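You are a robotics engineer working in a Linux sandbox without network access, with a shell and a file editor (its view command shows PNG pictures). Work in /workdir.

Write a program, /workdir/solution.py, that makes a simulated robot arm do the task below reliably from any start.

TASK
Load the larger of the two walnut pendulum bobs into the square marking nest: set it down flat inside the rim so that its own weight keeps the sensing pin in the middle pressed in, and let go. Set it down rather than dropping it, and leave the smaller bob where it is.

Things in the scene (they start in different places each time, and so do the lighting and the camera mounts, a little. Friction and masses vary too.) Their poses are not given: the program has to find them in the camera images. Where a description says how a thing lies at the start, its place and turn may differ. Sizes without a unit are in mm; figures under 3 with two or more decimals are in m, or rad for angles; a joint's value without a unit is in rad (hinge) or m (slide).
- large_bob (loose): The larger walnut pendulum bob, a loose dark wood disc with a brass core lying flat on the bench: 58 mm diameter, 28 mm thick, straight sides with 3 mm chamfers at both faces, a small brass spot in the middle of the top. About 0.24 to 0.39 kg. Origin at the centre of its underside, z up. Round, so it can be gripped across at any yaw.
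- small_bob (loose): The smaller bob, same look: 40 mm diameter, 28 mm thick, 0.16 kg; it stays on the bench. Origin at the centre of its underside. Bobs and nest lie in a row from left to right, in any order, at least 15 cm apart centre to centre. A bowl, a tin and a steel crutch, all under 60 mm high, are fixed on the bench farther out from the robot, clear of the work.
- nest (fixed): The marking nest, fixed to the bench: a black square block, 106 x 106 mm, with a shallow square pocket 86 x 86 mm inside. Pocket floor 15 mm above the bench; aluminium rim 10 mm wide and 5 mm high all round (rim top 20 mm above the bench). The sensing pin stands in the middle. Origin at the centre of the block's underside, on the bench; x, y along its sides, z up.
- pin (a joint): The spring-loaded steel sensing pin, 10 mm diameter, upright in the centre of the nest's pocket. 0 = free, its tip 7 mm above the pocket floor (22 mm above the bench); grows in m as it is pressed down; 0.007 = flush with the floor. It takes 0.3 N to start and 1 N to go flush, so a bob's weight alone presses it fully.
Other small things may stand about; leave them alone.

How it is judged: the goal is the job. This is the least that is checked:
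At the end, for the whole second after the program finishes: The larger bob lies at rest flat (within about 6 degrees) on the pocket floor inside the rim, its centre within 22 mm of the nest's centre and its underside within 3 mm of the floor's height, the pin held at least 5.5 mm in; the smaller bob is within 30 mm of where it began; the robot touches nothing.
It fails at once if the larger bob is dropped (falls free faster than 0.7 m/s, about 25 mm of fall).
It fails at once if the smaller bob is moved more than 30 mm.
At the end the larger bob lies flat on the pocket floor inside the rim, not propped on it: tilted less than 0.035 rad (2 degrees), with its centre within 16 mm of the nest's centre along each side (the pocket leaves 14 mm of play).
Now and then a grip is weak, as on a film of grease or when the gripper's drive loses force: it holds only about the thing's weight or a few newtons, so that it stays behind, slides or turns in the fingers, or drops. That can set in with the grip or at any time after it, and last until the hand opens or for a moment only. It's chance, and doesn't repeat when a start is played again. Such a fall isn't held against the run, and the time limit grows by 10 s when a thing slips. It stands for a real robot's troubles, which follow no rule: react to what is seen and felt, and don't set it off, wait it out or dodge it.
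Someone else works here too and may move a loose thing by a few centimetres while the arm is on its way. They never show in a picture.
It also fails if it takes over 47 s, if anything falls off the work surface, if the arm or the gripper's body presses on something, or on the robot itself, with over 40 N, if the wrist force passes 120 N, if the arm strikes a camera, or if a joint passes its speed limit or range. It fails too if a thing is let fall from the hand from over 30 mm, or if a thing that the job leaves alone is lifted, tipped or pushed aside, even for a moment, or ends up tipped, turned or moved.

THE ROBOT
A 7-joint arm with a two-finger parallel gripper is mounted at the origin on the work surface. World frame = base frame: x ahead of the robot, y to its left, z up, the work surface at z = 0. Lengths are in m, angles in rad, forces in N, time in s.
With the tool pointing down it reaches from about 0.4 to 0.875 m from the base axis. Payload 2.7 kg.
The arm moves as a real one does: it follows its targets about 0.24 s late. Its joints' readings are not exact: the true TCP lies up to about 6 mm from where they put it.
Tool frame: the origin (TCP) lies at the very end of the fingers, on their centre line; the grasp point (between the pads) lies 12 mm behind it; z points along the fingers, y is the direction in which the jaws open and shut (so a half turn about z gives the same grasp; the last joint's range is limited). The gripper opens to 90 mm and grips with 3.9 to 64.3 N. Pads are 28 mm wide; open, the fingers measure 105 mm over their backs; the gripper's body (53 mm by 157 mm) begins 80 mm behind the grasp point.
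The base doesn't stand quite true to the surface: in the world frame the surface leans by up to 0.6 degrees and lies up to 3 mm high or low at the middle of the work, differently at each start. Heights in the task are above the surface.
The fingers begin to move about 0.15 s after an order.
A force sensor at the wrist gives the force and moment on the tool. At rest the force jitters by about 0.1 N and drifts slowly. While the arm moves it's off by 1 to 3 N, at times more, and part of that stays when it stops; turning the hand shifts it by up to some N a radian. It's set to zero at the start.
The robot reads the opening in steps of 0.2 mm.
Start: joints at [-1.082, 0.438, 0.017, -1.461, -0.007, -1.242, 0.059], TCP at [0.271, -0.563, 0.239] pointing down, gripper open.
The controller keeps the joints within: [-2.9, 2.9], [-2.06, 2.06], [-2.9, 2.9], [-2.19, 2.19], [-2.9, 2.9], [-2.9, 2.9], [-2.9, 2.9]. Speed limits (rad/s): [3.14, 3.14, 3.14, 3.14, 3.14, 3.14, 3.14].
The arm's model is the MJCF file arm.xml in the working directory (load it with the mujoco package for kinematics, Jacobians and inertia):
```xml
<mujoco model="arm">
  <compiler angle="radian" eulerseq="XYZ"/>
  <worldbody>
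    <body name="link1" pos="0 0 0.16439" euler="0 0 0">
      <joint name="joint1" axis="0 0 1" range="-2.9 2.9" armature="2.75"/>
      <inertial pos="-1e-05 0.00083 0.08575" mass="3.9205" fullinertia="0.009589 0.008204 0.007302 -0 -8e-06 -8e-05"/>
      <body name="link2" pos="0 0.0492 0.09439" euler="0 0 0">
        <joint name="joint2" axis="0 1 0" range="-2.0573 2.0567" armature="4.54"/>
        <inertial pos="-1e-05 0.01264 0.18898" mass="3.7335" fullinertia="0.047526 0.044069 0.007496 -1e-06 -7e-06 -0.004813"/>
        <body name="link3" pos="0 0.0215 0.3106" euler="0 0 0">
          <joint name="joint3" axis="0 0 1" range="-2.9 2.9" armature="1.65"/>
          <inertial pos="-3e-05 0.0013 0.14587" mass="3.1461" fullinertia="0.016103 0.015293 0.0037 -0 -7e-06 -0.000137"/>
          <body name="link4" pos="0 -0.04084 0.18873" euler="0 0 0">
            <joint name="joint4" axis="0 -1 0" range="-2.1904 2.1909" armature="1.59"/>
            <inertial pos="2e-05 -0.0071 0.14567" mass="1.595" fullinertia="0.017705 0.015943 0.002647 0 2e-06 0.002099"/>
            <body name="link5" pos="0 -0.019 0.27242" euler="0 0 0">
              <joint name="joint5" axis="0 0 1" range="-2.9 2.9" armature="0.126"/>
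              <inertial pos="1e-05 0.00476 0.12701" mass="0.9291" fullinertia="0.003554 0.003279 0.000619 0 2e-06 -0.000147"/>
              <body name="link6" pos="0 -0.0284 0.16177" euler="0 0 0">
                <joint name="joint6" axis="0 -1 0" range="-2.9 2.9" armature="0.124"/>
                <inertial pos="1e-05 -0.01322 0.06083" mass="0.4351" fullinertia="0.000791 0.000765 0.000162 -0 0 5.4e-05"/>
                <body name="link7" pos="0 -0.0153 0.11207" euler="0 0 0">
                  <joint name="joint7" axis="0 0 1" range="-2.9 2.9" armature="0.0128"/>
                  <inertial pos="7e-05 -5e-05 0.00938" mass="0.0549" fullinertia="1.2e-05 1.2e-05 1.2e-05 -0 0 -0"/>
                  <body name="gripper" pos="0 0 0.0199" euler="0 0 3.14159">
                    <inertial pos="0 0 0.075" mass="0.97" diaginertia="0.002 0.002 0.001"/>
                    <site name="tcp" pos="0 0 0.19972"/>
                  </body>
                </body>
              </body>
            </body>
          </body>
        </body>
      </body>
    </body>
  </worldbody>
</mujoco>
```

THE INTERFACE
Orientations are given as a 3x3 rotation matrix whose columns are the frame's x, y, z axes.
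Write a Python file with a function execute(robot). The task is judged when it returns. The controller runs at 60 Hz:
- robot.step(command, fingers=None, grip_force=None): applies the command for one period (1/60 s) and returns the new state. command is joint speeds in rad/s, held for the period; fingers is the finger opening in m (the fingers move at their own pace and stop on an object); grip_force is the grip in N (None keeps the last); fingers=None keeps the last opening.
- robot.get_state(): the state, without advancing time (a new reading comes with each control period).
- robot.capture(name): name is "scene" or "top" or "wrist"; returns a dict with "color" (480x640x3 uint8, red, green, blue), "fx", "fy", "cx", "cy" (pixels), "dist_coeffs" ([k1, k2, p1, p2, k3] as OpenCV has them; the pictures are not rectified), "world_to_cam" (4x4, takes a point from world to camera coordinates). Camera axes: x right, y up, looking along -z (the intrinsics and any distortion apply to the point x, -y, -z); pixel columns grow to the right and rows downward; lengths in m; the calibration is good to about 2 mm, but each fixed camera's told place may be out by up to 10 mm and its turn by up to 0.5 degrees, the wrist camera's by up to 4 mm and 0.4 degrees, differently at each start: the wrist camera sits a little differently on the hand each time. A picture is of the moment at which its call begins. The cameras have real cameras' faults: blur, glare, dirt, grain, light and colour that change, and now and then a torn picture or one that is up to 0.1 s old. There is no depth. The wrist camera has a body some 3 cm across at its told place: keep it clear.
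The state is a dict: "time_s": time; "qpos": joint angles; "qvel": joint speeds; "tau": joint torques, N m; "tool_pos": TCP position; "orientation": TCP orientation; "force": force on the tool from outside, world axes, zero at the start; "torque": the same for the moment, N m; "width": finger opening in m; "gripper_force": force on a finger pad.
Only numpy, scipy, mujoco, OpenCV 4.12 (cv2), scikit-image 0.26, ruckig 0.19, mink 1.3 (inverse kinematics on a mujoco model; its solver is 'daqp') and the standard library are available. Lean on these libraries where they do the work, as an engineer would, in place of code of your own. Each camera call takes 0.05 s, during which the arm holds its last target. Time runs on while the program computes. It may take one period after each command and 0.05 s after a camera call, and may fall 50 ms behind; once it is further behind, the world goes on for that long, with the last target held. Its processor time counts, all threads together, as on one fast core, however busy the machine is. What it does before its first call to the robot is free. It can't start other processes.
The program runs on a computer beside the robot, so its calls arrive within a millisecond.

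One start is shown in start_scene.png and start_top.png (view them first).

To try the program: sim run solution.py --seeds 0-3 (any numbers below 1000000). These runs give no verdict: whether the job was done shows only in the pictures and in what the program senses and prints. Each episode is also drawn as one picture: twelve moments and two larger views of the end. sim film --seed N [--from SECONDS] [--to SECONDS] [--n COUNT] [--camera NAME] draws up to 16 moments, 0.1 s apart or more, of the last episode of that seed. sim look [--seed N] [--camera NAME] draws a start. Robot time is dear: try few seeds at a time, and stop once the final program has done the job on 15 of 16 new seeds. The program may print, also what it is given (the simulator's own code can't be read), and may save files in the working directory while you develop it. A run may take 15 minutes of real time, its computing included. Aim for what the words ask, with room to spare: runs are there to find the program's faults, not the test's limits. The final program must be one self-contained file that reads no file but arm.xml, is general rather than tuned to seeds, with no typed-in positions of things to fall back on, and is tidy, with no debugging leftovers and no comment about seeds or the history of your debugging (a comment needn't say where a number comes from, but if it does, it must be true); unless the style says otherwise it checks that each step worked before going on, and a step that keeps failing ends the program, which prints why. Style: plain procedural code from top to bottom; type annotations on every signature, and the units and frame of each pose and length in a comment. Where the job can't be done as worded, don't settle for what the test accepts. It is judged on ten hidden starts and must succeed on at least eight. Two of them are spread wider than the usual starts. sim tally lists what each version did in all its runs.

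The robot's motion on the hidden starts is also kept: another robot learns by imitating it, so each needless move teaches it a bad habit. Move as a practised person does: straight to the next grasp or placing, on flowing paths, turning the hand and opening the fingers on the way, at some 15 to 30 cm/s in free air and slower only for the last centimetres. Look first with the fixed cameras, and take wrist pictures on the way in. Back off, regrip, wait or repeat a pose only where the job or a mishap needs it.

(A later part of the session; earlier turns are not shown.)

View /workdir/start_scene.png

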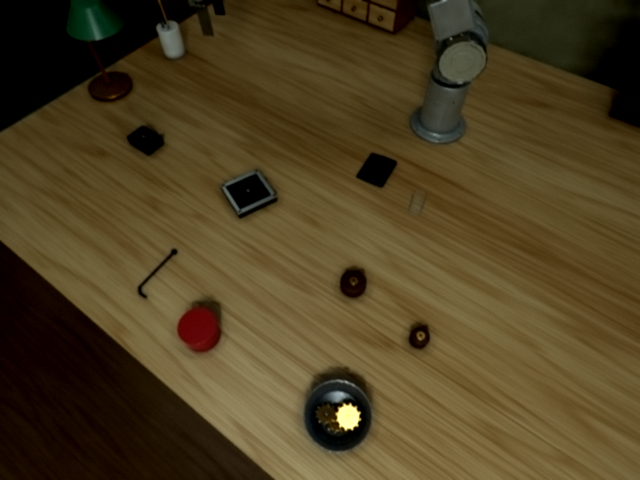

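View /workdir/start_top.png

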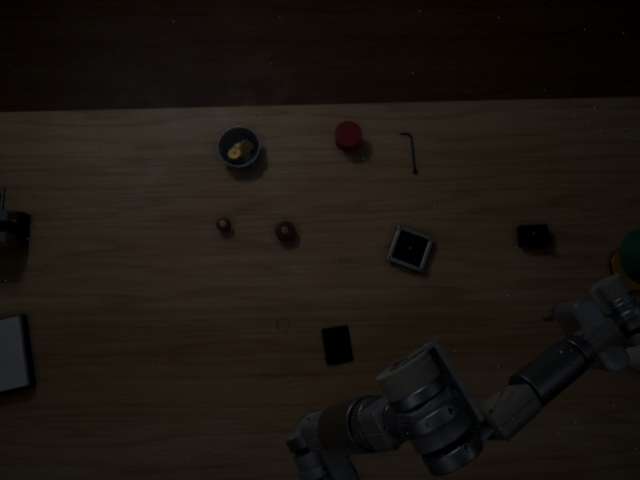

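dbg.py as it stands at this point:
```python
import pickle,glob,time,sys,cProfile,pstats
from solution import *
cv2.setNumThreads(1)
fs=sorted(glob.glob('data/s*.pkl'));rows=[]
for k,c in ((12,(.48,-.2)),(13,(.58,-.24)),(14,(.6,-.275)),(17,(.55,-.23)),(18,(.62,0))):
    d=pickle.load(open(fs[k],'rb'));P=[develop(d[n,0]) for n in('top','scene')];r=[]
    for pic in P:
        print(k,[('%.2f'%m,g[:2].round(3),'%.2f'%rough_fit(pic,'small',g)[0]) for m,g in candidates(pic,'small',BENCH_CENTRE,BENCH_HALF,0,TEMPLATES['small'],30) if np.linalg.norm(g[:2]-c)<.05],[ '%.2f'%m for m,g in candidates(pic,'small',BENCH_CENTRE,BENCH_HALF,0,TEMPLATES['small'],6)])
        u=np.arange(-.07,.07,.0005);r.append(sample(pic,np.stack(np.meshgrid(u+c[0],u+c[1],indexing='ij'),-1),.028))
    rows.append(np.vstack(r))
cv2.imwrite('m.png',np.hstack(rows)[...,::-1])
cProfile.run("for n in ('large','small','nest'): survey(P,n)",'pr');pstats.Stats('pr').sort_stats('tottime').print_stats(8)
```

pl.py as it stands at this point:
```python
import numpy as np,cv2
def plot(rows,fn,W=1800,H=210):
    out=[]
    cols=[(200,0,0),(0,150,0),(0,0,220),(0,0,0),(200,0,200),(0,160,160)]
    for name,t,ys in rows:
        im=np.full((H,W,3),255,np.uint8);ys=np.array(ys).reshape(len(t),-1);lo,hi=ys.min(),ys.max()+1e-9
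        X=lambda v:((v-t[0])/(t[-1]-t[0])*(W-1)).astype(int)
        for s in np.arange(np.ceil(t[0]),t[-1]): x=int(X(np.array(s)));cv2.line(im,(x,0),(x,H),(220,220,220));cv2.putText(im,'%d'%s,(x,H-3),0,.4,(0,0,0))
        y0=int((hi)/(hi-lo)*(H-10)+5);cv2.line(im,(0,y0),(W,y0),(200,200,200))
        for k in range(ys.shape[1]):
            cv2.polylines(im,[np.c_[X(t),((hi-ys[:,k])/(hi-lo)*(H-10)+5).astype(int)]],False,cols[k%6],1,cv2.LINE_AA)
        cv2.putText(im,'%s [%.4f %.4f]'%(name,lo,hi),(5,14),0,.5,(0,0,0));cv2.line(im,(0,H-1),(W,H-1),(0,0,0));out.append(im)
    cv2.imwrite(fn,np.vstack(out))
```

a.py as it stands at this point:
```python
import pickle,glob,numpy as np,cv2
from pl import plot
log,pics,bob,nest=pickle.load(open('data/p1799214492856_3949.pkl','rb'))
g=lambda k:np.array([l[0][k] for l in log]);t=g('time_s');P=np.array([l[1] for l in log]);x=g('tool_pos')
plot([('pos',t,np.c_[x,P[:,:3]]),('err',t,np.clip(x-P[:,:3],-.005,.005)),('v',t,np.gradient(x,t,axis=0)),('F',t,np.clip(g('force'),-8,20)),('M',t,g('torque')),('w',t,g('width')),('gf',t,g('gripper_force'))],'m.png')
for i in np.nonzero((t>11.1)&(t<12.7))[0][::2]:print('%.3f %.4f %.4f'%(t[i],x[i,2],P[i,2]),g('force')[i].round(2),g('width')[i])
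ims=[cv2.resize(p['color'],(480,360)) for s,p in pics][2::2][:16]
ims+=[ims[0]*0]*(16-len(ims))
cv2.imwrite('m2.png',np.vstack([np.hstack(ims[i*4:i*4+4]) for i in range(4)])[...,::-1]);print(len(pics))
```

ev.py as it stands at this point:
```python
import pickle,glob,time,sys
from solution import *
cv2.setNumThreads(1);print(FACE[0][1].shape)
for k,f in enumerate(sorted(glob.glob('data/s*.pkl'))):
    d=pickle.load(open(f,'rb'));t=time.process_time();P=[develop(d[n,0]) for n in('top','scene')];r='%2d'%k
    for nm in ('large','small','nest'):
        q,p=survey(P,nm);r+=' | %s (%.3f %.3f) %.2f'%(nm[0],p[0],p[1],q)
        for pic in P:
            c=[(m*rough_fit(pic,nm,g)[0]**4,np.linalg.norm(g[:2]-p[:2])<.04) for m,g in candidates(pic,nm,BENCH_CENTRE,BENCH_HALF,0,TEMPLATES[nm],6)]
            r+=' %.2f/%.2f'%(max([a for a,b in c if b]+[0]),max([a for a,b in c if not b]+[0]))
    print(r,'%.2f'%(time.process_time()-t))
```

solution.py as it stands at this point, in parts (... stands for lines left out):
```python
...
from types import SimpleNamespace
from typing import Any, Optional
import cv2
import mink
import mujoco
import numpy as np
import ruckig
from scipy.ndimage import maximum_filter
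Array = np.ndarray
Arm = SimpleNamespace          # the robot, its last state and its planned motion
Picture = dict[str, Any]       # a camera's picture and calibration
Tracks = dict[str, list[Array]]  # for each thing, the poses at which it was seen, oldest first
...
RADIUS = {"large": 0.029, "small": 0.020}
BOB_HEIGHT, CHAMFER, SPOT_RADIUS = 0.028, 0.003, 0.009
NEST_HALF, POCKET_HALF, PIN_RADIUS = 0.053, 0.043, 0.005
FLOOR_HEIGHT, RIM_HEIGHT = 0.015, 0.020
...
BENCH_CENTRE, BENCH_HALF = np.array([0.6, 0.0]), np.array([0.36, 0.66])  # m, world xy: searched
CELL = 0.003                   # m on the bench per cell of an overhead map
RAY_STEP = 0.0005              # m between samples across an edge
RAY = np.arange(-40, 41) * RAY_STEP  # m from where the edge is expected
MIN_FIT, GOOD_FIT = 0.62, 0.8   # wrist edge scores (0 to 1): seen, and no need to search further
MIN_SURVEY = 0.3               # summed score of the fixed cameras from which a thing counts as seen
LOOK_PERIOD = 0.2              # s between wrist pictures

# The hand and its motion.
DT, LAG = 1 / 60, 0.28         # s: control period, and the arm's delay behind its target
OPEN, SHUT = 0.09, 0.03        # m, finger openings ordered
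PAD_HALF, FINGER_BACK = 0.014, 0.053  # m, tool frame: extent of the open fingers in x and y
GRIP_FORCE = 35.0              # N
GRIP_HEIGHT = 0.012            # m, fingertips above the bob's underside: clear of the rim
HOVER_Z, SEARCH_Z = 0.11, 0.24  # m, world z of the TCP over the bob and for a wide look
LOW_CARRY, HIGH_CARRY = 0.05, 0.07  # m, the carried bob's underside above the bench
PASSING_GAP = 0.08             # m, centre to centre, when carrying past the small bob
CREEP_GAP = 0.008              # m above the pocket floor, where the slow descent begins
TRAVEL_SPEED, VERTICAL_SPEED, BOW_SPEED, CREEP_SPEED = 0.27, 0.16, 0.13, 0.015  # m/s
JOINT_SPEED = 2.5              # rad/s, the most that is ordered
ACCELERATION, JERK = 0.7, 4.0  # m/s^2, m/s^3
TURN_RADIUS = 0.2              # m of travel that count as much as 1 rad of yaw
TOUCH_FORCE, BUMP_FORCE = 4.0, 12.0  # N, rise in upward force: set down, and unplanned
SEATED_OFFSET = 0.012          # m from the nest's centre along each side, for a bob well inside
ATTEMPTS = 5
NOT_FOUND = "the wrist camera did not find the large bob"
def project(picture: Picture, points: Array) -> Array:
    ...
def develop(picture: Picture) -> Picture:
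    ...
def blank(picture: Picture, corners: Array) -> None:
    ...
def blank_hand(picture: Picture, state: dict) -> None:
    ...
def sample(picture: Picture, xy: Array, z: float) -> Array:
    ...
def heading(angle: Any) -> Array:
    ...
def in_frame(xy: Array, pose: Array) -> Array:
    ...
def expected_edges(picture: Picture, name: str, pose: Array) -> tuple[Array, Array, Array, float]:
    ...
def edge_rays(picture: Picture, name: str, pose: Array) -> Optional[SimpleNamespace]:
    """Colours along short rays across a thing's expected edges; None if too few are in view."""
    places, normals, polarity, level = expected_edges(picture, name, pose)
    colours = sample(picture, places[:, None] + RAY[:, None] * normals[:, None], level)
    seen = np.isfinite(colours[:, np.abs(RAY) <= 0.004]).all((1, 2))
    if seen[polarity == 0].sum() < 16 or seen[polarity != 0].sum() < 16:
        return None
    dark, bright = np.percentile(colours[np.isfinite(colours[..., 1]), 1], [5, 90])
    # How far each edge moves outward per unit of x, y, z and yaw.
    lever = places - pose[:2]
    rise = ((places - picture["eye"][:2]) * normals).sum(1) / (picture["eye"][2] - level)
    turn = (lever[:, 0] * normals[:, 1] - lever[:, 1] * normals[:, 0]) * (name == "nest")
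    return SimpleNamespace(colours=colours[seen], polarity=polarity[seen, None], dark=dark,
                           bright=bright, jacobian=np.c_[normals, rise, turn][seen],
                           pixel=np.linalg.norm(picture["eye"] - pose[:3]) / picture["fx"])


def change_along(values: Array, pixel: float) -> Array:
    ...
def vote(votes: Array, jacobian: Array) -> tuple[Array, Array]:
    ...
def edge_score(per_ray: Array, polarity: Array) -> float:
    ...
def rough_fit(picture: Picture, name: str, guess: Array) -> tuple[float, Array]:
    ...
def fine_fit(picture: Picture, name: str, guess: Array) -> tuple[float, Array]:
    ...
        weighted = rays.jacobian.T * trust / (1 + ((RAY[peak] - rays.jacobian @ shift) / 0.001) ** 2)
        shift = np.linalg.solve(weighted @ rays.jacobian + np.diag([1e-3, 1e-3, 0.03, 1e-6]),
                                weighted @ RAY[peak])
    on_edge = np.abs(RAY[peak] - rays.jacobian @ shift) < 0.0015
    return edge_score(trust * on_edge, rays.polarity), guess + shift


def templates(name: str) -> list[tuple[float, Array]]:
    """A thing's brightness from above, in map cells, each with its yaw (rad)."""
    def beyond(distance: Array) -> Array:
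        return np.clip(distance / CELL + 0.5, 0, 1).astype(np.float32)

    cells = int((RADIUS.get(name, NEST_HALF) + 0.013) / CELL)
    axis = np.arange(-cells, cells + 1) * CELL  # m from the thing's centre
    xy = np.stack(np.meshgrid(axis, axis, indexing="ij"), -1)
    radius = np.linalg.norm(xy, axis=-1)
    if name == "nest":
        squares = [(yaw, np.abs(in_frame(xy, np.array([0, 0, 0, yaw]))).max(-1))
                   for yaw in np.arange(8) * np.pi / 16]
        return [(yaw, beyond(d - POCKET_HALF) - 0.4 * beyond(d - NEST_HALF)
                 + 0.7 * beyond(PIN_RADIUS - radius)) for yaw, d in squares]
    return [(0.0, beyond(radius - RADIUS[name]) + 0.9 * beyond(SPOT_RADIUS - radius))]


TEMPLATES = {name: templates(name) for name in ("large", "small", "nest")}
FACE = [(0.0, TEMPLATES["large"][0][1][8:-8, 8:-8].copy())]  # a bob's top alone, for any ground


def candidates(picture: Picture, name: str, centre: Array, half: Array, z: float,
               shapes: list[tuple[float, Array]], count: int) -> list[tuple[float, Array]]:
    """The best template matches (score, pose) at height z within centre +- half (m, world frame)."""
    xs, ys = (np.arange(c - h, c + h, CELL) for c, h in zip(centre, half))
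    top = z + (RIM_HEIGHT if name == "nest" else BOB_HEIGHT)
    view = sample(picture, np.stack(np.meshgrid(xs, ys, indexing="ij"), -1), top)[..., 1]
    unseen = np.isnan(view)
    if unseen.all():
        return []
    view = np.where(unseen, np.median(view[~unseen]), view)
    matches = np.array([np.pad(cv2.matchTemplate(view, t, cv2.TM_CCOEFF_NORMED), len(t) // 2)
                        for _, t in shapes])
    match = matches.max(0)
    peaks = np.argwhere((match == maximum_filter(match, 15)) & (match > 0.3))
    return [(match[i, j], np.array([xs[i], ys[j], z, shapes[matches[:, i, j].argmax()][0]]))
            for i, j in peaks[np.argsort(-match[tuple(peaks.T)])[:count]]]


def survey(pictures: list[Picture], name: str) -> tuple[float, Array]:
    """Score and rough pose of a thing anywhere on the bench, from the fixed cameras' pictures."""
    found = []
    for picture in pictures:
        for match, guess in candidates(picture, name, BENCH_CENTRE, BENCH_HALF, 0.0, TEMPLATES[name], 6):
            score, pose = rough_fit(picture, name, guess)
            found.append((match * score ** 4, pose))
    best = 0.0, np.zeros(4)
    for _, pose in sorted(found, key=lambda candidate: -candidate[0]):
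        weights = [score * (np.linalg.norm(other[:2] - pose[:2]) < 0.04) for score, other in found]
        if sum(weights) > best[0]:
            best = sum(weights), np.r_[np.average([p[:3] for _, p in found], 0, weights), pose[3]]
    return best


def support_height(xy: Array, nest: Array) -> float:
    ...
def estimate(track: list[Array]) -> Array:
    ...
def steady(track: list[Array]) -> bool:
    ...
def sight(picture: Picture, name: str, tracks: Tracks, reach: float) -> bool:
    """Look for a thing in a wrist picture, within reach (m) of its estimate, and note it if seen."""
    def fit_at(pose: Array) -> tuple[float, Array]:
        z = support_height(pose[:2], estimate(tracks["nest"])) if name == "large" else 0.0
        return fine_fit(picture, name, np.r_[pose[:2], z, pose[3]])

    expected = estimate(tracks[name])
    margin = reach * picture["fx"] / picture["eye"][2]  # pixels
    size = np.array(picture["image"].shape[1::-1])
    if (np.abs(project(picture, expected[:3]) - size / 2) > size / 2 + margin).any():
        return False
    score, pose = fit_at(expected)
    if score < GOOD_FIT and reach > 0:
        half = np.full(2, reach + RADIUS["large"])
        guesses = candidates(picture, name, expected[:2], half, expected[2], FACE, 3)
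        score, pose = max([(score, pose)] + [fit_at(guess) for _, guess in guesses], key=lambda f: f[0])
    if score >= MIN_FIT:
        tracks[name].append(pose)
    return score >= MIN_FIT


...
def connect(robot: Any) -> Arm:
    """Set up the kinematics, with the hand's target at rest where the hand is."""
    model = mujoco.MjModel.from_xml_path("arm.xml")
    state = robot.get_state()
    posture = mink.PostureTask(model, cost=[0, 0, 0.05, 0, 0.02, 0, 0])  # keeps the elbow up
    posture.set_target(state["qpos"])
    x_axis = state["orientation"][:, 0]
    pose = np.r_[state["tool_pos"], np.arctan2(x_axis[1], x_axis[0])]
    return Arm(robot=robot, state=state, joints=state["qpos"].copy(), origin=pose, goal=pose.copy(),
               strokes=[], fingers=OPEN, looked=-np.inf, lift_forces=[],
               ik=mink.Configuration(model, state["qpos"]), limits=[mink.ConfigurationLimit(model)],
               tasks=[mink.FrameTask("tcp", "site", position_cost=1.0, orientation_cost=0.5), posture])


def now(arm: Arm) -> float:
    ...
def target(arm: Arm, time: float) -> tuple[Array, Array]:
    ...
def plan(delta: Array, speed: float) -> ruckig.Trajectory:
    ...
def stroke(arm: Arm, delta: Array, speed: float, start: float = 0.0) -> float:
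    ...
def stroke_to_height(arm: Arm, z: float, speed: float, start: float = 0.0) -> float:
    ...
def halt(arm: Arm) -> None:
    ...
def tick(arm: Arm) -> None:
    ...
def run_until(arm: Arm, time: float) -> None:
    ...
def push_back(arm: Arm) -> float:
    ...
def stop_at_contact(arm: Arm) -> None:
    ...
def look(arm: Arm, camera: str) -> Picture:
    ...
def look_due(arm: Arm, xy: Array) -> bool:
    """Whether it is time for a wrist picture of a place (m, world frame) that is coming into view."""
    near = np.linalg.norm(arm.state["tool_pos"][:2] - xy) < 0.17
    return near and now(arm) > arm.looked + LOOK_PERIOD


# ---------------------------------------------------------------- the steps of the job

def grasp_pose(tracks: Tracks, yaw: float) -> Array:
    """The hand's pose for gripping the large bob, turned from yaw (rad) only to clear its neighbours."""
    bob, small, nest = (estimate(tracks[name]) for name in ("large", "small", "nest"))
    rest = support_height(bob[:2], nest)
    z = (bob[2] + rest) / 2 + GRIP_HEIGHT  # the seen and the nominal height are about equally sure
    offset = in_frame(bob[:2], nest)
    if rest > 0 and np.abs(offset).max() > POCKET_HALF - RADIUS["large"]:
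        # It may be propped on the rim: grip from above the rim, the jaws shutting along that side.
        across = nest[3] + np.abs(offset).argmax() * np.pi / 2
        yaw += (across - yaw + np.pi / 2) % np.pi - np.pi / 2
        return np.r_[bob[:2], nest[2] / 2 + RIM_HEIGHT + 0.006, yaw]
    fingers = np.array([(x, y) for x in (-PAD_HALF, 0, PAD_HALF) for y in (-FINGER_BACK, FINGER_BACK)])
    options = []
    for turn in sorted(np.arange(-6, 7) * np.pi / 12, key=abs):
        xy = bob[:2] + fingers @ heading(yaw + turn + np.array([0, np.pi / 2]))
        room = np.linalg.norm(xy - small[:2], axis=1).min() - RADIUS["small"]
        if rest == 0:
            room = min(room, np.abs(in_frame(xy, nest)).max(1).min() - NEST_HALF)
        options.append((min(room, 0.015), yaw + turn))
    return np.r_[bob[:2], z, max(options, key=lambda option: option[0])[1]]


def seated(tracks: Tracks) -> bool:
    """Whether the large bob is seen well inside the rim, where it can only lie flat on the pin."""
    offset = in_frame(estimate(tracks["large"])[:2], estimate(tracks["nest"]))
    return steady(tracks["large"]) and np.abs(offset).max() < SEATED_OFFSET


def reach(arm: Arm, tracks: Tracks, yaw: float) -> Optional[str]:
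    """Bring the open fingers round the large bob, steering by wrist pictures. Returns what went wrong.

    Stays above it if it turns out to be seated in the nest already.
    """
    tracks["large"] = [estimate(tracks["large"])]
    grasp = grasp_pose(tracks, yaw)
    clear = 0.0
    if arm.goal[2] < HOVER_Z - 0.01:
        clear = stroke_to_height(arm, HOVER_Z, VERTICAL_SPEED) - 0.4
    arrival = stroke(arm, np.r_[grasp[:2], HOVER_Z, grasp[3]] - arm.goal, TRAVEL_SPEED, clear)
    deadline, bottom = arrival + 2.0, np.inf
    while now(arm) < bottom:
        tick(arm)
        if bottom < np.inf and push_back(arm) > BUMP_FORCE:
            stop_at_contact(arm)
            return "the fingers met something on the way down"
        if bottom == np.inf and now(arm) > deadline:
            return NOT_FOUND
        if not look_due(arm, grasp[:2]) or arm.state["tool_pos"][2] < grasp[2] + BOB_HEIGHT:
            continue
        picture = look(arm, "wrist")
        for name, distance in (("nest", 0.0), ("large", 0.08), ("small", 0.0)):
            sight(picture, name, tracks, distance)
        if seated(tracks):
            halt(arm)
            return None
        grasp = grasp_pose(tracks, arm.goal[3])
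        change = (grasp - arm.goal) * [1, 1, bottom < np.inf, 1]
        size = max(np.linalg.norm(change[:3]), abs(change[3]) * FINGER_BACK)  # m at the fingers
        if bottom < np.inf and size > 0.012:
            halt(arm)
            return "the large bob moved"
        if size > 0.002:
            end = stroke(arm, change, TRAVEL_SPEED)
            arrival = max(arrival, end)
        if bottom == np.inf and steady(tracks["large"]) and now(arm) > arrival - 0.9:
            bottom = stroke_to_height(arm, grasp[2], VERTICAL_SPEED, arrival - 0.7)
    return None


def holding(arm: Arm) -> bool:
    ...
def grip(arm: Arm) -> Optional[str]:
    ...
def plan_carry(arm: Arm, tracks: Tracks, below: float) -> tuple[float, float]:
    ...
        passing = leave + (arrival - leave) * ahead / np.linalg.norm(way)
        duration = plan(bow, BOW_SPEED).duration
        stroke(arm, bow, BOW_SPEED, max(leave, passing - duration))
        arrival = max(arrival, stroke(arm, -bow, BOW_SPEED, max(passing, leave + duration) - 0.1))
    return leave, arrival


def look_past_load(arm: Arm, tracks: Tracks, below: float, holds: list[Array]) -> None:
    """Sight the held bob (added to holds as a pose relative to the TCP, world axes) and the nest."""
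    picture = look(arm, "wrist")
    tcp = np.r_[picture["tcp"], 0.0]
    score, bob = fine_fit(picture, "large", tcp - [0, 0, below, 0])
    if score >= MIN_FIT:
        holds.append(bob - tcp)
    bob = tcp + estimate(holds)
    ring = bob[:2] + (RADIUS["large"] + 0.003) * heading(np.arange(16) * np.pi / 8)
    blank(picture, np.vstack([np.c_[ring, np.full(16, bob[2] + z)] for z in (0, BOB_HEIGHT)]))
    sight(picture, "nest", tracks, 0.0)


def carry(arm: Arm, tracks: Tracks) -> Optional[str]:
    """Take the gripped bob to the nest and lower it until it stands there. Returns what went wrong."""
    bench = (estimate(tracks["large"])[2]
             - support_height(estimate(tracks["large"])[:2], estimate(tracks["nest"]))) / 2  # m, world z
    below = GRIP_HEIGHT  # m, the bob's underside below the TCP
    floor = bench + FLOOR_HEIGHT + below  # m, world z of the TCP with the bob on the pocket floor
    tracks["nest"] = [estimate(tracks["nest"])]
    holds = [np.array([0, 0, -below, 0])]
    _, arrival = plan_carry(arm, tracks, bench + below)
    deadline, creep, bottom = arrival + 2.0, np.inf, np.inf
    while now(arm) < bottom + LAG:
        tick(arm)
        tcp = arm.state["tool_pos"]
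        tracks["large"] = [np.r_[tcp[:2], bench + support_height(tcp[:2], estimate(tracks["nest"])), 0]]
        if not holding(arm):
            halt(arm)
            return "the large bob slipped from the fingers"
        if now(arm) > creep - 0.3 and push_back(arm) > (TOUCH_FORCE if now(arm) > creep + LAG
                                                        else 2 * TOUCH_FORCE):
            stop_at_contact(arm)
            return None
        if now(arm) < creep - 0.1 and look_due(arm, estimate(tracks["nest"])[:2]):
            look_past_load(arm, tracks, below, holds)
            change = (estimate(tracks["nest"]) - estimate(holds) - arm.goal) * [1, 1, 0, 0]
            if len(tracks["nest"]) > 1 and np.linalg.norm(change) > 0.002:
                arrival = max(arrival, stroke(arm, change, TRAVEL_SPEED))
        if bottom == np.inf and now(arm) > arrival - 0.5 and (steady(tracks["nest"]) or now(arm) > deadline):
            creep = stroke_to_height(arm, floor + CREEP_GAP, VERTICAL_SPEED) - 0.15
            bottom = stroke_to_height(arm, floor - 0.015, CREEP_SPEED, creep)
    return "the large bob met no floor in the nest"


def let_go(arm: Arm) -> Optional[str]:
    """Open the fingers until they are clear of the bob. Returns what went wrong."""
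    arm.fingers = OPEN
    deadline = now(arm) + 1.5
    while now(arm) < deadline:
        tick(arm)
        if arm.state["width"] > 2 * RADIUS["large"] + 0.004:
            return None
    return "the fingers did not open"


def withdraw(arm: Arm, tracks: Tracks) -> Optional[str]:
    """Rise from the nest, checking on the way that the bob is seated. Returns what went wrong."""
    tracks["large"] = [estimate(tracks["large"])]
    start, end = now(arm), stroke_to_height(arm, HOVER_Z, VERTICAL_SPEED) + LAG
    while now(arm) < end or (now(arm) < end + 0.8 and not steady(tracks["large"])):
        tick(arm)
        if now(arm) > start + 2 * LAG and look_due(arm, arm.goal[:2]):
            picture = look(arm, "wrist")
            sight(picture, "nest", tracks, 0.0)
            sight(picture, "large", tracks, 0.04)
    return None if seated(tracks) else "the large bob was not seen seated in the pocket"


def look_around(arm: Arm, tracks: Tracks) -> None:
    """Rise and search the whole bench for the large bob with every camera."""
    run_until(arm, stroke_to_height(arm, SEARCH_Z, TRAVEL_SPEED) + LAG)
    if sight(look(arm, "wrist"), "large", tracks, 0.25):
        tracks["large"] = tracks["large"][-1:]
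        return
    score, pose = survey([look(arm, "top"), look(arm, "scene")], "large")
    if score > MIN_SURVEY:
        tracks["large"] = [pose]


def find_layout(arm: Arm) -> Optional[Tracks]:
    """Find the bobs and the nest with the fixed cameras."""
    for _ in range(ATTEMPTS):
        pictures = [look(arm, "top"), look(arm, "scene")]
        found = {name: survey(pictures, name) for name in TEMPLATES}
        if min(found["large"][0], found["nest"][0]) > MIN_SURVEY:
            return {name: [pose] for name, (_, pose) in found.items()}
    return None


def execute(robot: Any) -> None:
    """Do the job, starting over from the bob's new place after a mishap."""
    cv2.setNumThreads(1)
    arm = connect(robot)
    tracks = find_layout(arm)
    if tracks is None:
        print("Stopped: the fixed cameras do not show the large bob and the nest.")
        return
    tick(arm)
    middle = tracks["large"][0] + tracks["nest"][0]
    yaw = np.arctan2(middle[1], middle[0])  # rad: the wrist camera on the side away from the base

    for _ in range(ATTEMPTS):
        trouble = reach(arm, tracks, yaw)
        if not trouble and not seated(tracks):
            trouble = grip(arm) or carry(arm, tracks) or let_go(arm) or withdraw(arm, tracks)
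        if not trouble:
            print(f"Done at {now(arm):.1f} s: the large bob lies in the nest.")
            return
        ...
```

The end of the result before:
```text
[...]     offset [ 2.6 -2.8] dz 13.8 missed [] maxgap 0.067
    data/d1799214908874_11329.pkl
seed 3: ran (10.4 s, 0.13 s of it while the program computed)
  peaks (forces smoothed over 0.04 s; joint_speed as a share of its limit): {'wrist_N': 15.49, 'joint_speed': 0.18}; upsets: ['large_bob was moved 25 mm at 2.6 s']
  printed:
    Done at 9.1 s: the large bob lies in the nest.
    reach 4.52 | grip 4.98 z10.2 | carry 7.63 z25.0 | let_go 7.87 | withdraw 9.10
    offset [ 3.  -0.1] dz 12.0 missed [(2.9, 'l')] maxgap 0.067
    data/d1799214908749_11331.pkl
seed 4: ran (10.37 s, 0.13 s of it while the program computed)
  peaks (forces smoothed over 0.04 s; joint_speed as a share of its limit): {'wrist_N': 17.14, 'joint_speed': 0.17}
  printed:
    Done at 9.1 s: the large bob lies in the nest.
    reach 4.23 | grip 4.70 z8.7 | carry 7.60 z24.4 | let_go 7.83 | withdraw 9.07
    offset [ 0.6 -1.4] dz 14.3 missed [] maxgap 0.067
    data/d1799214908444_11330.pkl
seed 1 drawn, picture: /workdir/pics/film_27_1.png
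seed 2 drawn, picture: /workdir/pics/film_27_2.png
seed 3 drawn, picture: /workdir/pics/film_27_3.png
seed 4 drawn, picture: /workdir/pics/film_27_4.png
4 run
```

```bash
cd /workdir; cat > dbg.py <<'E'
import pickle,glob,time,sys
from solution import *
import solution as S
cv2.setNumThreads(1)
fs=sorted(glob.glob('data/s*.pkl'));D=[]
for f in fs:
    d=pickle.load(open(f,'rb'));D.append([develop(d[n,0]) for n in('top','scene')])
ax=np.arange(-11,12)*CELL;r=np.hypot(*np.meshgrid(ax,ax));b=lambda d:np.clip(d/CELL+.5,0,1).astype(np.float32)
full=b(r-.02)+.9*b(.009-r)
for nm,t in (('full',full),('crop8',full[3:-3,3:-3]),('crop7',full[4:-4,4:-4]),('face',FACE[0][1]),('blur8',cv2.GaussianBlur(full,(0,0),1)[3:-3,3:-3])):
    S.TEMPLATES['small']=[(0.,t.copy())]
    print(nm,' '.join('%.2f(%.2f)'%(q,p[1]) for q,p in [survey(P,'small') for P in D]))
E
python dbg.py
cat > a.py <<'E'
import pickle,sys,numpy as np,cv2
from pl import plot
log,pics,sl=pickle.load(open(sys.argv[1],'rb'))
g=lambda k:np.array([l[0][k] for l in log]);t=g('time_s');x=g('tool_pos');v=np.gradient(x,t,axis=0)
plot([('xy',t,x[:,:2]-x[-1,:2]),('z',t,np.clip(x[:,2],0,.13)),('v',t,np.c_[v,np.linalg.norm(v,axis=1)]),('cmd',t,np.array([l[1] for l in log])),('F',t,np.clip(g('force'),-8,30)),('w',t,np.c_[g('width')*400,g('gripper_force')])],'m.png')
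for a,n,p in sl:
    if p is not None: print('%.2f'%a,n,(p*1e3).round(1))
E
python a.py data/d1799214908749_11331.pkl
```

View /workdir/m.png

```text
full 1.13(-0.29) 0.52(-0.21) 0.83(-0.25) 1.37(0.27) 1.13(-0.03) 1.06(0.29) 1.14(0.04) 1.07(-0.23) 0.71(-0.26) 1.25(-0.03) 1.01(0.02) 1.23(-0.29) 0.02(0.08) 0.17(-0.24) 0.07(-0.28) 1.13(-0.06) 1.16(0.03) 0.05(-0.23) 0.47(-0.01) 0.71(-0.17)
crop8 0.68(-0.29) 0.51(-0.21) 0.64(-0.26) 1.34(0.27) 1.08(-0.03) 1.04(0.29) 1.09(0.04) 1.01(-0.23) 0.66(-0.26) 1.20(-0.03) 0.98(0.02) 1.14(-0.30) 0.02(0.08) 0.06(0.17) 0.09(-0.52) 1.03(-0.06) 1.11(0.03) 0.36(-0.23) 0.42(-0.01) 0.62(-0.17)
crop7 1.03(-0.29) 0.48(-0.21) 0.60(-0.26) 1.33(0.27) 1.06(-0.03) 1.01(0.29) 1.04(0.04) 0.98(-0.23) 0.80(-0.26) 1.13(-0.03) 1.05(0.02) 1.11(-0.29) 0.41(-0.21) 0.75(-0.24) 0.07(-0.52) 0.99(-0.06) 1.09(0.03) 0.38(-0.23) 0.40(-0.01) 0.92(-0.17)
face 0.30(-0.62) 0.23(0.12) 0.10(-0.63) 0.29(0.12) 0.19(-0.29) 0.60(0.29) 0.19(-0.29) 0.21(-0.02) 0.18(-0.62) 0.14(-0.63) 0.25(0.21) 0.21(-0.12) 0.17(-0.63) 0.14(0.10) 0.10(-0.62) 0.18(0.34) 0.18(-0.62) 0.08(-0.00) 0.09(0.31) 0.60(-0.17)
blur8 0.74(-0.29) 0.55(-0.21) 0.76(-0.25) 1.41(0.27) 1.17(-0.03) 1.09(0.29) 1.19(0.04) 1.11(-0.23) 0.72(-0.26) 1.31(-0.03) 1.08(0.02) 1.24(-0.30) 0.01(-0.21) 0.07(-0.24) 0.08(-0.52) 0.55(-0.06) 0.88(0.03) 0.06(0.13) 0.10(0.22) 0.64(-0.17)
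2.88 nest [580.3 -71.5  -2.3 105.4]
3.15 nest [579.6 -71.5  -0.8 102.2]
3.15 large [534.2 141.1  -5.9   0. ]
3.42 nest [579.  -70.6   1.7  96.9]
3.42 large [533.2 140.   -6.1   0. ]
3.68 nest [578.1 -69.8   0.8 102.5]
3.68 large [532.9 139.3  -5.7   0. ]
3.95 large [532.6 138.9  -6.3   0. ]
4.22 large [533.1 138.4  -4.2   0. ]
5.95 nest [577.9 -71.7  -2.3  85.8]
6.22 nest [579.1 -72.7  -1.4  95.3]
6.48 nest [579.8 -72.8  -1.9  91.5]
8.43 nest [580.  -72.8   1.4 108.1]
8.43 large [582.8 -72.9  11.4   0. ]
8.70 nest [579.9 -72.8  -1.1 102.5]
8.70 large [582.8 -72.5  10.9   0. ]
8.97 nest [579.9 -72.5  -1.2  98.3]
8.97 large [582.7 -72.4  10.3   0. ]
```

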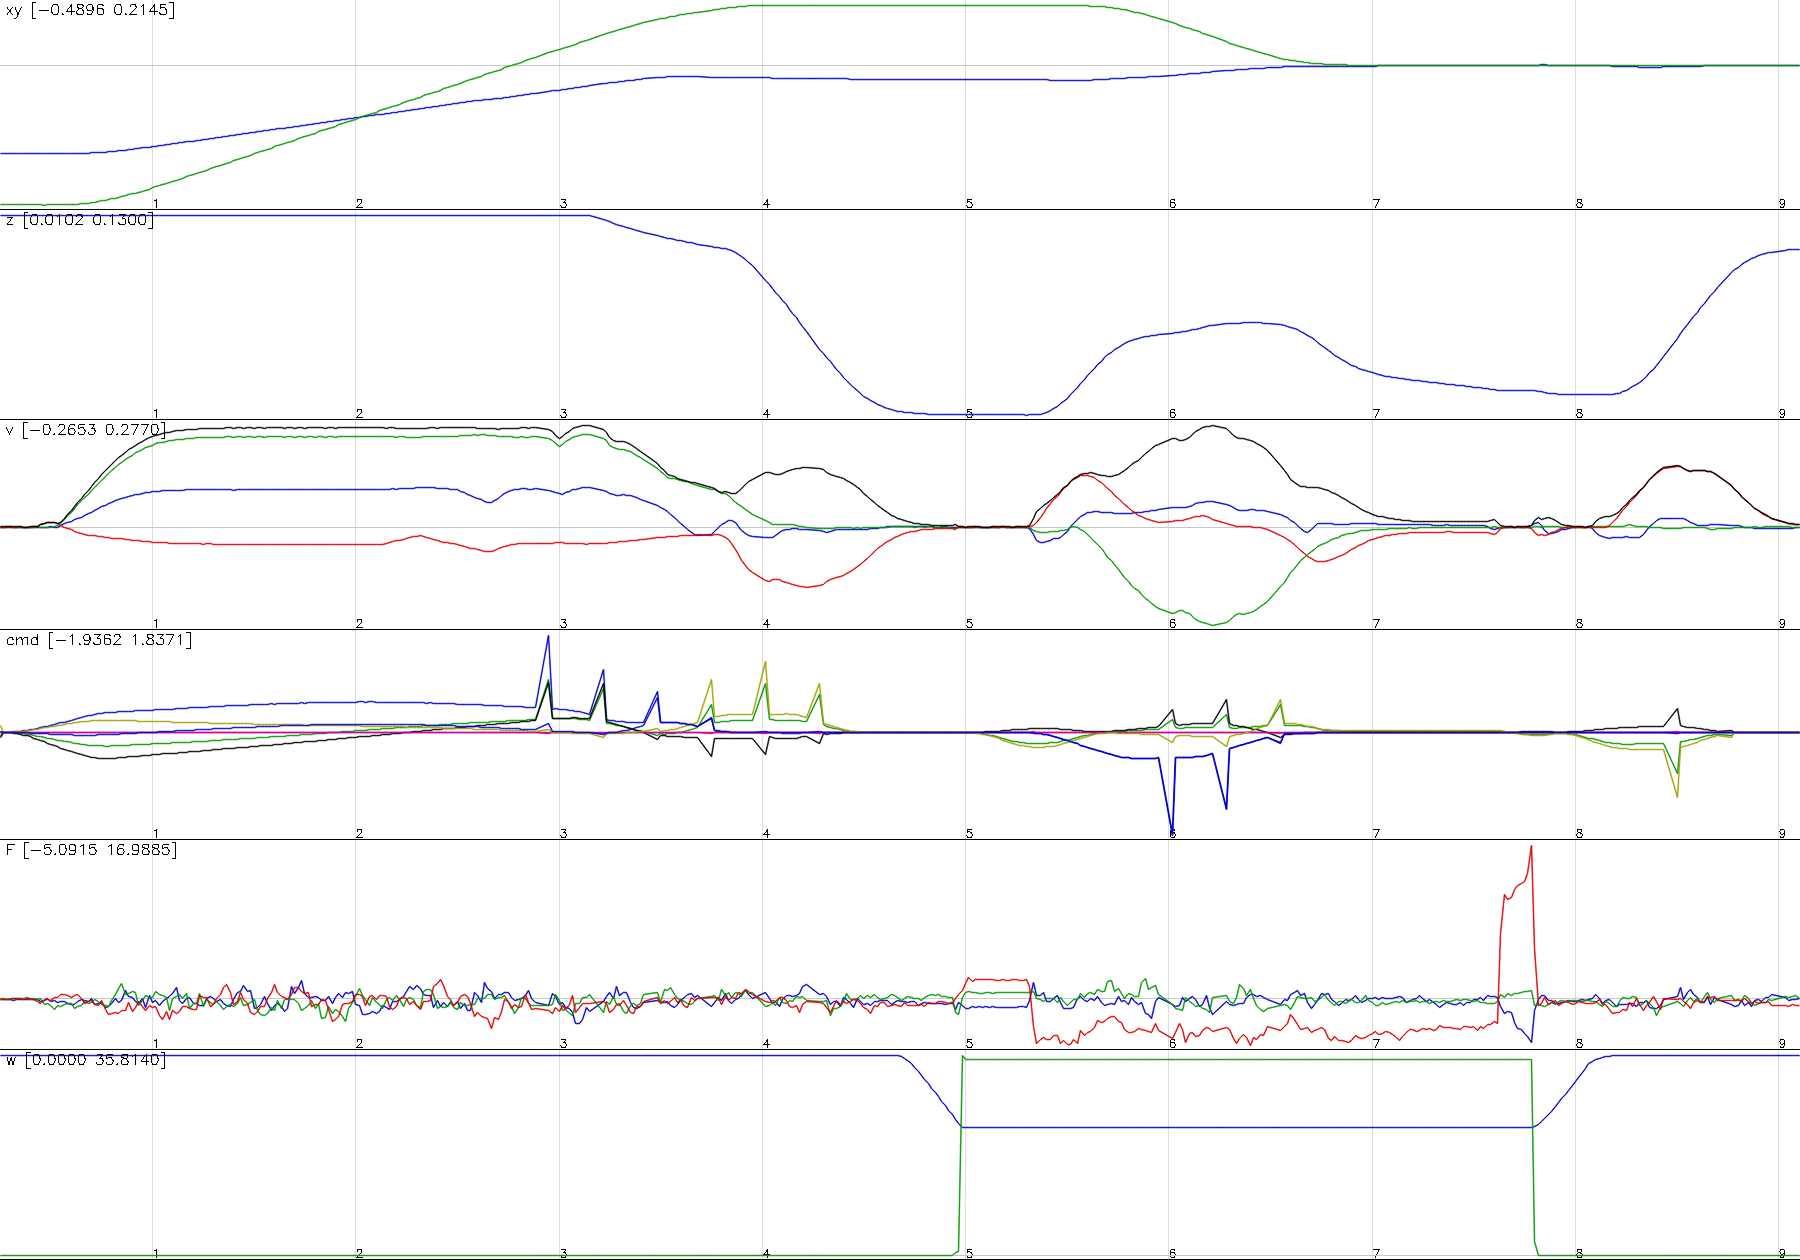

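```bash
cd /workdir; python - <<'E'
s=open('solution.py').read()
def rep(a,b):
    global s
    assert s.count(a)==1,(s.count(a),a)
    s=s.replace(a,b)
# templates
a=s.index('def templates');b=s.index('def candidates')
s=s[:a]+'''def beyond(distance: Array) -> Array:
    """The share of each map cell that lies beyond an edge, from its distance to that edge (m)."""
    return np.clip(distance / CELL + 0.5, 0, 1).astype(np.float32)


def templates(name: str, half: float) -> list[tuple[float, Array]]:
    """A thing's brightness from above out to +-half (m), in map cells, each with its yaw (rad)."""
    axis = np.arange(-round(half / CELL), round(half / CELL) + 1) * CELL  # m from the thing's centre
    xy = np.stack(np.meshgrid(axis, axis, indexing="ij"), -1)
    radius = np.linalg.norm(xy, axis=-1)
    if name != "nest":
        return [(0.0, beyond(radius - RADIUS[name]) + 0.9 * beyond(SPOT_RADIUS - radius))]
    squares = [(yaw, np.abs(in_frame(xy, np.array([0, 0, 0, yaw]))).max(-1))
               for yaw in np.arange(8) * np.pi / 16]
    return [(yaw, beyond(d - POCKET_HALF) - 0.4 * beyond(d - NEST_HALF) + 0.7 * beyond(PIN_RADIUS - radius))
            for yaw, d in squares]


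NEST_SHAPES = templates("nest", 0.066)
BOB_SHAPES = templates("large", 0.042)   # matches either bob, and not the small one's shadow
FACE_SHAPES = templates("large", 0.018)  # a bob's top alone, for any ground


'''+s[b:]
rep('''    found = []
    for picture in pictures:
        for match, guess in candidates(picture, name, BENCH_CENTRE, BENCH_HALF, 0.0, TEMPLATES[name], 6):''','''    shapes = NEST_SHAPES if name == "nest" else BOB_SHAPES
    found = []
    for picture in pictures:
        for match, guess in candidates(picture, name, BENCH_CENTRE, BENCH_HALF, 0.0, shapes, 6):''')
rep('''    if score < GOOD_FIT and reach > 0:
        half = np.full(2, reach + RADIUS["large"])
        guesses = candidates(picture, name, expected[:2], half, expected[2], FACE, 3)
''','''    if score < GOOD_FIT:
        shapes = NEST_SHAPES if name == "nest" else FACE_SHAPES
        half = np.full(2, reach + len(shapes[0][1]) * CELL / 2)
        guesses = candidates(picture, name, expected[:2], half, expected[2], shapes, 3)
''')
rep('''(("nest", 0.0), ("large", 0.08), ("small", 0.0))''','''(("nest", 0.03), ("large", 0.09), ("small", 0.05))''')
s=s.replace('"nest", tracks, 0.0)','"nest", tracks, 0.03)')
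rep('''        found = {name: survey(pictures, name) for name in TEMPLATES}
        if min(found["large"][0], found["nest"][0]) > MIN_SURVEY:
            return {name: [pose] for name, (_, pose) in found.items()}
''','''        found = {name: survey(pictures, name) for name in ("large", "small", "nest")}
        apart = np.linalg.norm(found["large"][1][:2] - found["nest"][1][:2]) > NEST_HALF
        if apart and min(found["large"][0], found["nest"][0]) > MIN_SURVEY:
            return {name: [pose] for name, (_, pose) in found.items()}
''')
rep('''limits=[mink.ConfigurationLimit(model)],
               tasks=[mink.FrameTask("tcp", "site", position_cost=1.0, orientation_cost=0.5), posture])''','''tasks=[hand, posture],
               limits=[mink.ConfigurationLimit(model, min_distance_from_limits=0.02)])''')
rep('''    posture = mink.PostureTask''','''    hand = mink.FrameTask("tcp", "site", position_cost=10.0, orientation_cost=0.8)  # tilts at a limit
    posture = mink.PostureTask''')
# steps
a=s.index('def grasp_pose');b=s.index('def seated')
s=s[:a]+'''def nest_offset(tracks: Tracks) -> Array:
    """The large bob's distance (m) from the nest's centre along each of the nest's sides."""
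    return np.abs(in_frame(estimate(tracks["large"])[:2], estimate(tracks["nest"])))


def bench_height(tracks: Tracks) -> float:
    """The bench's height (m, world z) at the large bob: midway between the seen and the nominal one."""
    on_nest = nest_offset(tracks).max() < NEST_HALF + RADIUS["large"]
    return estimate(tracks["nest" if on_nest else "large"])[2] / 2


def grasp_pose(tracks: Tracks, yaw: float) -> Array:
    """The hand's pose for gripping the large bob, turned from yaw (rad) only to clear its neighbours."""
    bob, small, nest = (estimate(tracks[name]) for name in ("large", "small", "nest"))
    if nest_offset(tracks).max() < NEST_HALF + RADIUS["large"]:
        # It may be propped on the rim: grip from above the rim, the jaws shutting along that side.
        across = nest[3] + nest_offset(tracks).argmax() * np.pi / 2
        yaw += (across - yaw + np.pi / 2) % np.pi - np.pi / 2
        return np.r_[bob[:2], bench_height(tracks) + FLOOR_HEIGHT + GRIP_HEIGHT, yaw]
    fingers = np.array([(x, y) for x in (-PAD_HALF, 0, PAD_HALF) for y in (-FINGER_BACK, FINGER_BACK)])
    options = []
    for turn in sorted(np.arange(-6, 7) * np.pi / 12, key=abs):
        xy = bob[:2] + fingers @ heading(yaw + turn + np.array([0, np.pi / 2]))
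        room = min(np.linalg.norm(xy - small[:2], axis=1).min() - RADIUS["small"],
                   np.abs(in_frame(xy, nest)).max(1).min() - NEST_HALF, FINGER_ROOM)
        options.append((room, yaw + turn))
    return np.r_[bob[:2], bench_height(tracks) + GRIP_HEIGHT, max(options, key=lambda o: o[0])[1]]


'''+s[b:]
rep('''    offset = in_frame(estimate(tracks["large"])[:2], estimate(tracks["nest"]))
    return steady(tracks["large"]) and np.abs(offset).max() < SEATED_OFFSET''','''    return steady(tracks["large"]) and nest_offset(tracks).max() < SEATED_OFFSET''')
rep('''            halt(arm)
            return None
        grasp =''','''            halt(arm)
            run_until(arm, now(arm) + 2 * LAG)
            return None
        grasp =''')
rep('''            end = stroke(arm, change, TRAVEL_SPEED)
            arrival = max(arrival, end)
''','''            arrival = max(arrival, stroke(arm, change, TRAVEL_SPEED))
''')
a=s.index('def grip(');b=s.index('def look_past_load')
s=s[:a]+'''def let_go(arm: Arm) -> Optional[str]:
    """Open the fingers until they are clear of the bob. Returns what went wrong."""
    arm.fingers = OPEN
    deadline = now(arm) + 1.5
    while now(arm) < deadline:
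        tick(arm)
        if arm.state["width"] > 2 * RADIUS["large"] + 0.004:
            return None
    return "the fingers did not open"


def grip(arm: Arm) -> Optional[str]:
    """Shut the fingers on the large bob, a second time if the grip feels weak. Returns what went wrong."""
    for _ in range(2):
        arm.fingers = SHUT
        deadline = now(arm) + 1.5
        while now(arm) < deadline and arm.state["width"] > EMPTY:
            tick(arm)
            if holding(arm):
                if arm.state["gripper_force"] > GRIP_FORCE / 2:
                    return None
                deadline = min(deadline, now(arm) + 0.3)
        if not holding(arm):
            return "the fingers did not shut on the large bob"
        let_go(arm)
    return "the grip stayed weak"


def plan_carry(arm: Arm, tracks: Tracks, ground: float) -> float:
    """Plan the lift and the way to the nest. Returns the time (s) of arrival.

    ground (m, world z) is the height of the TCP at which the held bob would touch the bench.
    """
    start, small = arm.goal[:2], estimate(tracks["small"])[:2]
    way = np.r_[estimate(tracks["nest"])[:2] - start, 0, 0]
    length, direction = np.linalg.norm(way), np.arctan2(way[1], way[0])
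    ahead, left = in_frame(small, np.r_[start, 0, direction])
    in_the_way = 0 < ahead < length and abs(left) < PASSING_GAP
    leave = now(arm) + 0.3
    stroke_to_height(arm, ground + (HIGH_CARRY if in_the_way else LOW_CARRY), VERTICAL_SPEED)
    arrival = stroke(arm, way, TRAVEL_SPEED, leave)
    if not in_the_way:
        return arrival

    # Bow round the small bob, so that a slip can't drop the load on it: by the nearer side
    # unless that leads out of the arm's easy reach.
    def cost(side: float) -> float:
        radius = np.linalg.norm(small + side * to_left)
        return abs(left + side) + 5 * abs(radius - np.clip(radius, *EASY_REACH))

    to_left = heading(direction + np.pi / 2)
    bow = np.r_[to_left, 0, 0] * (left + min((-PASSING_GAP, PASSING_GAP), key=cost))
    duration = plan(bow, BOW_SPEED).duration
    passing = leave + (arrival - leave) * ahead / length
    passing = stroke(arm, bow, BOW_SPEED, max(leave, passing - duration + 0.1))
    return max(arrival, stroke(arm, -bow, BOW_SPEED, passing - 0.2))


'''+s[b:]
a=s.index('def look_past_load');b=s.index('def withdraw')
s=s[:a]+'''def look_past_load(arm: Arm, tracks: Tracks, holds: list[Array]) -> None:
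    """Sight the held bob (added to holds as a pose relative to the TCP, world axes) and the nest."""
    picture = look(arm, "wrist")
    tcp = np.r_[picture["tcp"], 0.0]
    score, bob = fine_fit(picture, "large", tcp + estimate(holds))
    if score >= MIN_FIT:
        holds.append(bob - tcp)
    bob = tcp + estimate(holds)
    ring = bob[:2] + (RADIUS["large"] + 0.003) * heading(np.arange(16) * np.pi / 8)
    blank(picture, np.vstack([np.c_[ring, np.full(16, bob[2] + z)] for z in (0, BOB_HEIGHT)]))
    sight(picture, "nest", tracks, 0.03)


def carry(arm: Arm, tracks: Tracks) -> Optional[str]:
    """Take the gripped bob to the nest and lower it until it stands there. Returns what went wrong."""
    bench = bench_height(tracks)
    # World z (m) of the TCP with the held bob on the bench, and on the pocket floor.
    ground = arm.goal[2] - FLOOR_HEIGHT * (nest_offset(tracks).max() < POCKET_HALF)
    floor = ground + FLOOR_HEIGHT
    holds = [np.array([0, 0, estimate(tracks["large"])[2] - arm.goal[2], 0])]
    tracks["nest"] = [estimate(tracks["nest"])]
    arrival = plan_carry(arm, tracks, ground)
    deadline, creep, bottom = arrival + 1.5, np.inf, np.inf
    while now(arm) < bottom + LAG:
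        tick(arm)
        if arm.state["width"] < EMPTY:
            halt(arm)
            return "the large bob slipped from the fingers"
        if holding(arm):
            xy = arm.state["tool_pos"][:2]
            tracks["large"] = [np.r_[xy, bench + support_height(xy, estimate(tracks["nest"])), 0]]
        # The force reading is noisier while the hand still moves fast.
        if bottom < np.inf and push_back(arm) > (TOUCH_FORCE if now(arm) > creep + LAG else BUMP_FORCE):
            stop_at_contact(arm)
            return None
        if now(arm) < creep - 0.1 and look_due(arm, estimate(tracks["nest"])[:2]):
            look_past_load(arm, tracks, holds)
            change = (estimate(tracks["nest"]) - estimate(holds) - arm.goal) * [1, 1, 0, 0]
            if len(tracks["nest"]) > 1 and np.linalg.norm(change) > 0.002:
                arrival = max(arrival, stroke(arm, change, TRAVEL_SPEED))
        if bottom == np.inf and now(arm) > arrival - 0.5 and (steady(tracks["nest"]) or now(arm) > deadline):
            sag = max(0.0, holds[0][2] - estimate(holds)[2] - 0.003)  # m it has slid down in the fingers
            creep = stroke_to_height(arm, floor + sag + CREEP_GAP, VERTICAL_SPEED) - 0.15
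            bottom = stroke_to_height(arm, bench + FLOOR_HEIGHT - CREEP_GAP, CREEP_SPEED, creep)
    return "no touch was felt on the pocket floor"


'''+s[b:]
rep('''OPEN, SHUT = 0.09, 0.03        # m, finger openings ordered
''','''OPEN, SHUT = 0.09, 0.03        # m, finger openings ordered
EMPTY = 0.04                   # m, an opening below which the bob is not in the fingers
FINGER_ROOM = 0.015            # m wanted between the fingers and a neighbouring thing
EASY_REACH = 0.44, 0.72        # m from the base axis
''')
open('solution.py','w').write(s)
E
cat > ev.py <<'E'
import pickle,glob,time,sys
from solution import *
cv2.setNumThreads(1)
for k,f in enumerate(sorted(glob.glob('data/s*.pkl'))):
    d=pickle.load(open(f,'rb'));t=time.process_time();P=[develop(d[n,0]) for n in('top','scene')];r='%2d'%k
    for nm in ('large','small','nest'):
        q,p=survey(P,nm);r+=' | %s (%.3f %.3f) %.2f'%(nm[0],p[0],p[1],q)
        for pic in P:
            c=[(m*rough_fit(pic,nm,g)[0]**4,np.linalg.norm(g[:2]-p[:2])<.04) for m,g in candidates(pic,nm,BENCH_CENTRE,BENCH_HALF,0,NEST_SHAPES if nm=='nest' else BOB_SHAPES,6)]
            r+=' %.2f/%.2f'%(max([a for a,b in c if b]+[0]),max([a for a,b in c if not b]+[0]))
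    print(r)
E
python ev.py
cat > ik.py <<'E'
from solution import *
m=mujoco.MjModel.from_xml_path('arm.xml');d=mujoco.MjData(m)
class R:
    q=np.array([-1.082,0.438,0.017,-1.461,-0.007,-1.242,0.059]);t=0
    def get_state(s):
        d.qpos[:]=s.q;mujoco.mj_kinematics(m,d);return dict(time_s=s.t,qpos=s.q.copy(),tool_pos=d.site_xpos[0].copy(),orientation=d.site_xmat[0].reshape(3,3).copy(),force=np.zeros(3))
    def step(s,v,**k): s.q=s.q+v*DT;s.t+=DT;return s.get_state()
for p in ((.40,0),(.43,0),(.38,.39),(.75,.35),(.5,.5),(.4,-.4)):
    a=connect(R());run_until(a,stroke(a,np.r_[p,.012,0]-a.goal,.27)+.1)
    print(p,a.state['tool_pos'].round(4),a.state['orientation'][:,2].round(3),a.joints.round(2))
E
python ik.py
```

```text
 0 | l (0.561 -0.048) 1.48 0.76/0.13 0.72/0.14 | s (0.565 -0.287) 1.27 0.61/0.10 0.65/0.01 | n (0.551 0.248) 1.55 0.70/0.05 0.85/0.06
 1 | l (0.550 0.121) 1.35 0.79/0.07 0.56/0.19 | s (0.551 0.118) 0.24 0.11/0.12 0.13/0.04 | n (0.534 -0.057) 0.53 0.21/0.07 0.32/0.12
 2 | l (0.550 0.110) 1.34 0.69/0.03 0.65/0.05 | s (0.458 -0.247) 0.33 0.10/0.26 0.23/0.01 | n (0.584 -0.079) 0.80 0.36/0.08 0.44/0.13
 3 | l (0.491 0.121) 1.48 0.75/0.14 0.73/0.11 | s (0.496 0.273) 1.37 0.63/0.16 0.74/0.15 | n (0.591 -0.226) 0.69 0.27/0.06 0.42/0.16
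 4 | l (0.574 -0.291) 0.74 0.43/0.03 0.32/0.05 | s (0.449 -0.028) 0.56 0.20/0.13 0.36/0.15 | n (0.542 0.254) 1.07 0.55/0.08 0.51/0.08
 5 | l (0.583 0.092) 1.19 0.53/0.07 0.67/0.17 | s (0.569 0.291) 0.96 0.23/0.31 0.73/0.03 | n (0.547 -0.147) 0.98 0.58/0.05 0.40/0.05
 6 | l (0.506 -0.288) 1.25 0.72/0.02 0.53/0.08 | s (0.604 0.044) 0.81 0.13/0.06 0.68/0.22 | n (0.559 0.220) 1.28 0.65/0.04 0.63/0.03
 7 | l (0.506 -0.023) 1.04 0.67/0.10 0.37/0.09 | s (0.530 -0.226) 0.85 0.48/0.05 0.36/0.11 | n (0.510 0.295) 1.45 0.66/0.05 0.79/0.19
 8 | l (0.573 0.117) 1.22 0.50/0.06 0.72/0.17 | s (0.579 -0.255) 0.47 0.22/0.04 0.25/0.06 | n (0.497 0.316) 0.95 0.42/0.04 0.53/0.12
 9 | l (0.418 0.156) 1.44 0.75/0.08 0.69/0.08 | s (0.626 -0.030) 1.04 0.35/0.04 0.69/0.02 | n (0.422 -0.236) 1.04 0.53/0.08 0.51/0.04
10 | l (0.595 0.206) 1.47 0.73/0.05 0.74/0.07 | s (0.489 0.017) 0.62 0.36/0.15 0.26/0.11 | n (0.569 -0.269) 0.72 0.34/0.06 0.38/0.05
11 | l (0.485 -0.115) 1.32 0.63/0.14 0.69/0.09 | s (0.582 -0.293) 1.20 0.60/0.08 0.60/0.13 | n (0.471 0.272) 1.21 0.61/0.07 0.59/0.15
12 | l (0.557 0.046) 0.99 0.60/0.07 0.39/0.02 | s (0.503 -0.213) 0.07 0.00/0.05 0.07/0.03 | n (0.521 0.352) 1.60 0.84/0.15 0.76/0.05
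13 | l (0.489 0.102) 1.34 0.75/0.17 0.59/0.06 | s (0.590 -0.242) 0.76 0.51/0.08 0.25/0.07 | n (0.621 0.195) 1.21 0.55/0.06 0.66/0.10
14 | l (0.634 0.328) 1.44 0.71/0.08 0.73/0.15 | s (0.615 -0.279) 0.39 0.15/0.05 0.24/0.07 | n (0.624 0.115) 0.87 0.54/0.09 0.34/0.12
15 | l (0.475 0.343) 1.54 0.80/0.17 0.73/0.22 | s (0.581 -0.061) 0.83 0.56/0.11 0.28/0.10 | n (0.512 -0.246) 1.14 0.75/0.09 0.38/0.06
16 | l (0.537 0.325) 1.37 0.65/0.07 0.72/0.14 | s (0.465 0.025) 0.95 0.26/0.03 0.69/0.06 | n (0.530 -0.239) 1.01 0.51/0.08 0.50/0.08
17 | l (0.614 -0.007) 1.12 0.66/0.15 0.46/0.14 | s (0.558 -0.250) 0.54 0.43/0.09 0.11/0.05 | n (0.382 0.389) 1.11 0.83/0.05 0.28/0.06
18 | l (0.513 0.309) 1.34 0.68/0.06 0.66/0.08 | s (0.636 -0.007) 0.40 0.00/0.11 0.40/0.05 | n (0.617 -0.261) 0.73 0.38/0.13 0.35/0.12
19 | l (0.416 0.218) 1.39 0.73/0.18 0.65/0.15 | s (0.501 -0.172) 1.08 0.63/0.04 0.45/0.03 | n (0.517 0.072) 1.41 0.78/0.09 0.63/0.12
(0.4, 0) [0.4001 0.     0.012 ] [-0.005  0.001 -1.   ] [ 0.36  0.46 -0.33 -2.17  0.28 -0.55 -0.19]
(0.43, 0) [0.43  0.    0.012] [-0.001  0.    -1.   ] [ 0.1   0.42 -0.02 -2.17  0.02 -0.55  0.06]
(0.38, 0.39) [0.38  0.39  0.012] [-0.  0. -1.] [ 0.85  0.57  0.02 -1.89 -0.01 -0.68  0.87]
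(0.75, 0.35) [0.75  0.35  0.012] [-0.  0. -1.] [ 0.47  1.03  0.02 -0.95 -0.01 -1.16  0.48]
(0.5, 0.5) [0.5   0.5   0.012] [-0.  0. -1.] [ 0.82  0.8   0.02 -1.42 -0.01 -0.92  0.84]
(0.4, -0.4) [ 0.4   -0.4    0.012] [ 0.  0. -1.] [-0.74  0.59  0.02 -1.84 -0.01 -0.71 -0.72]
```

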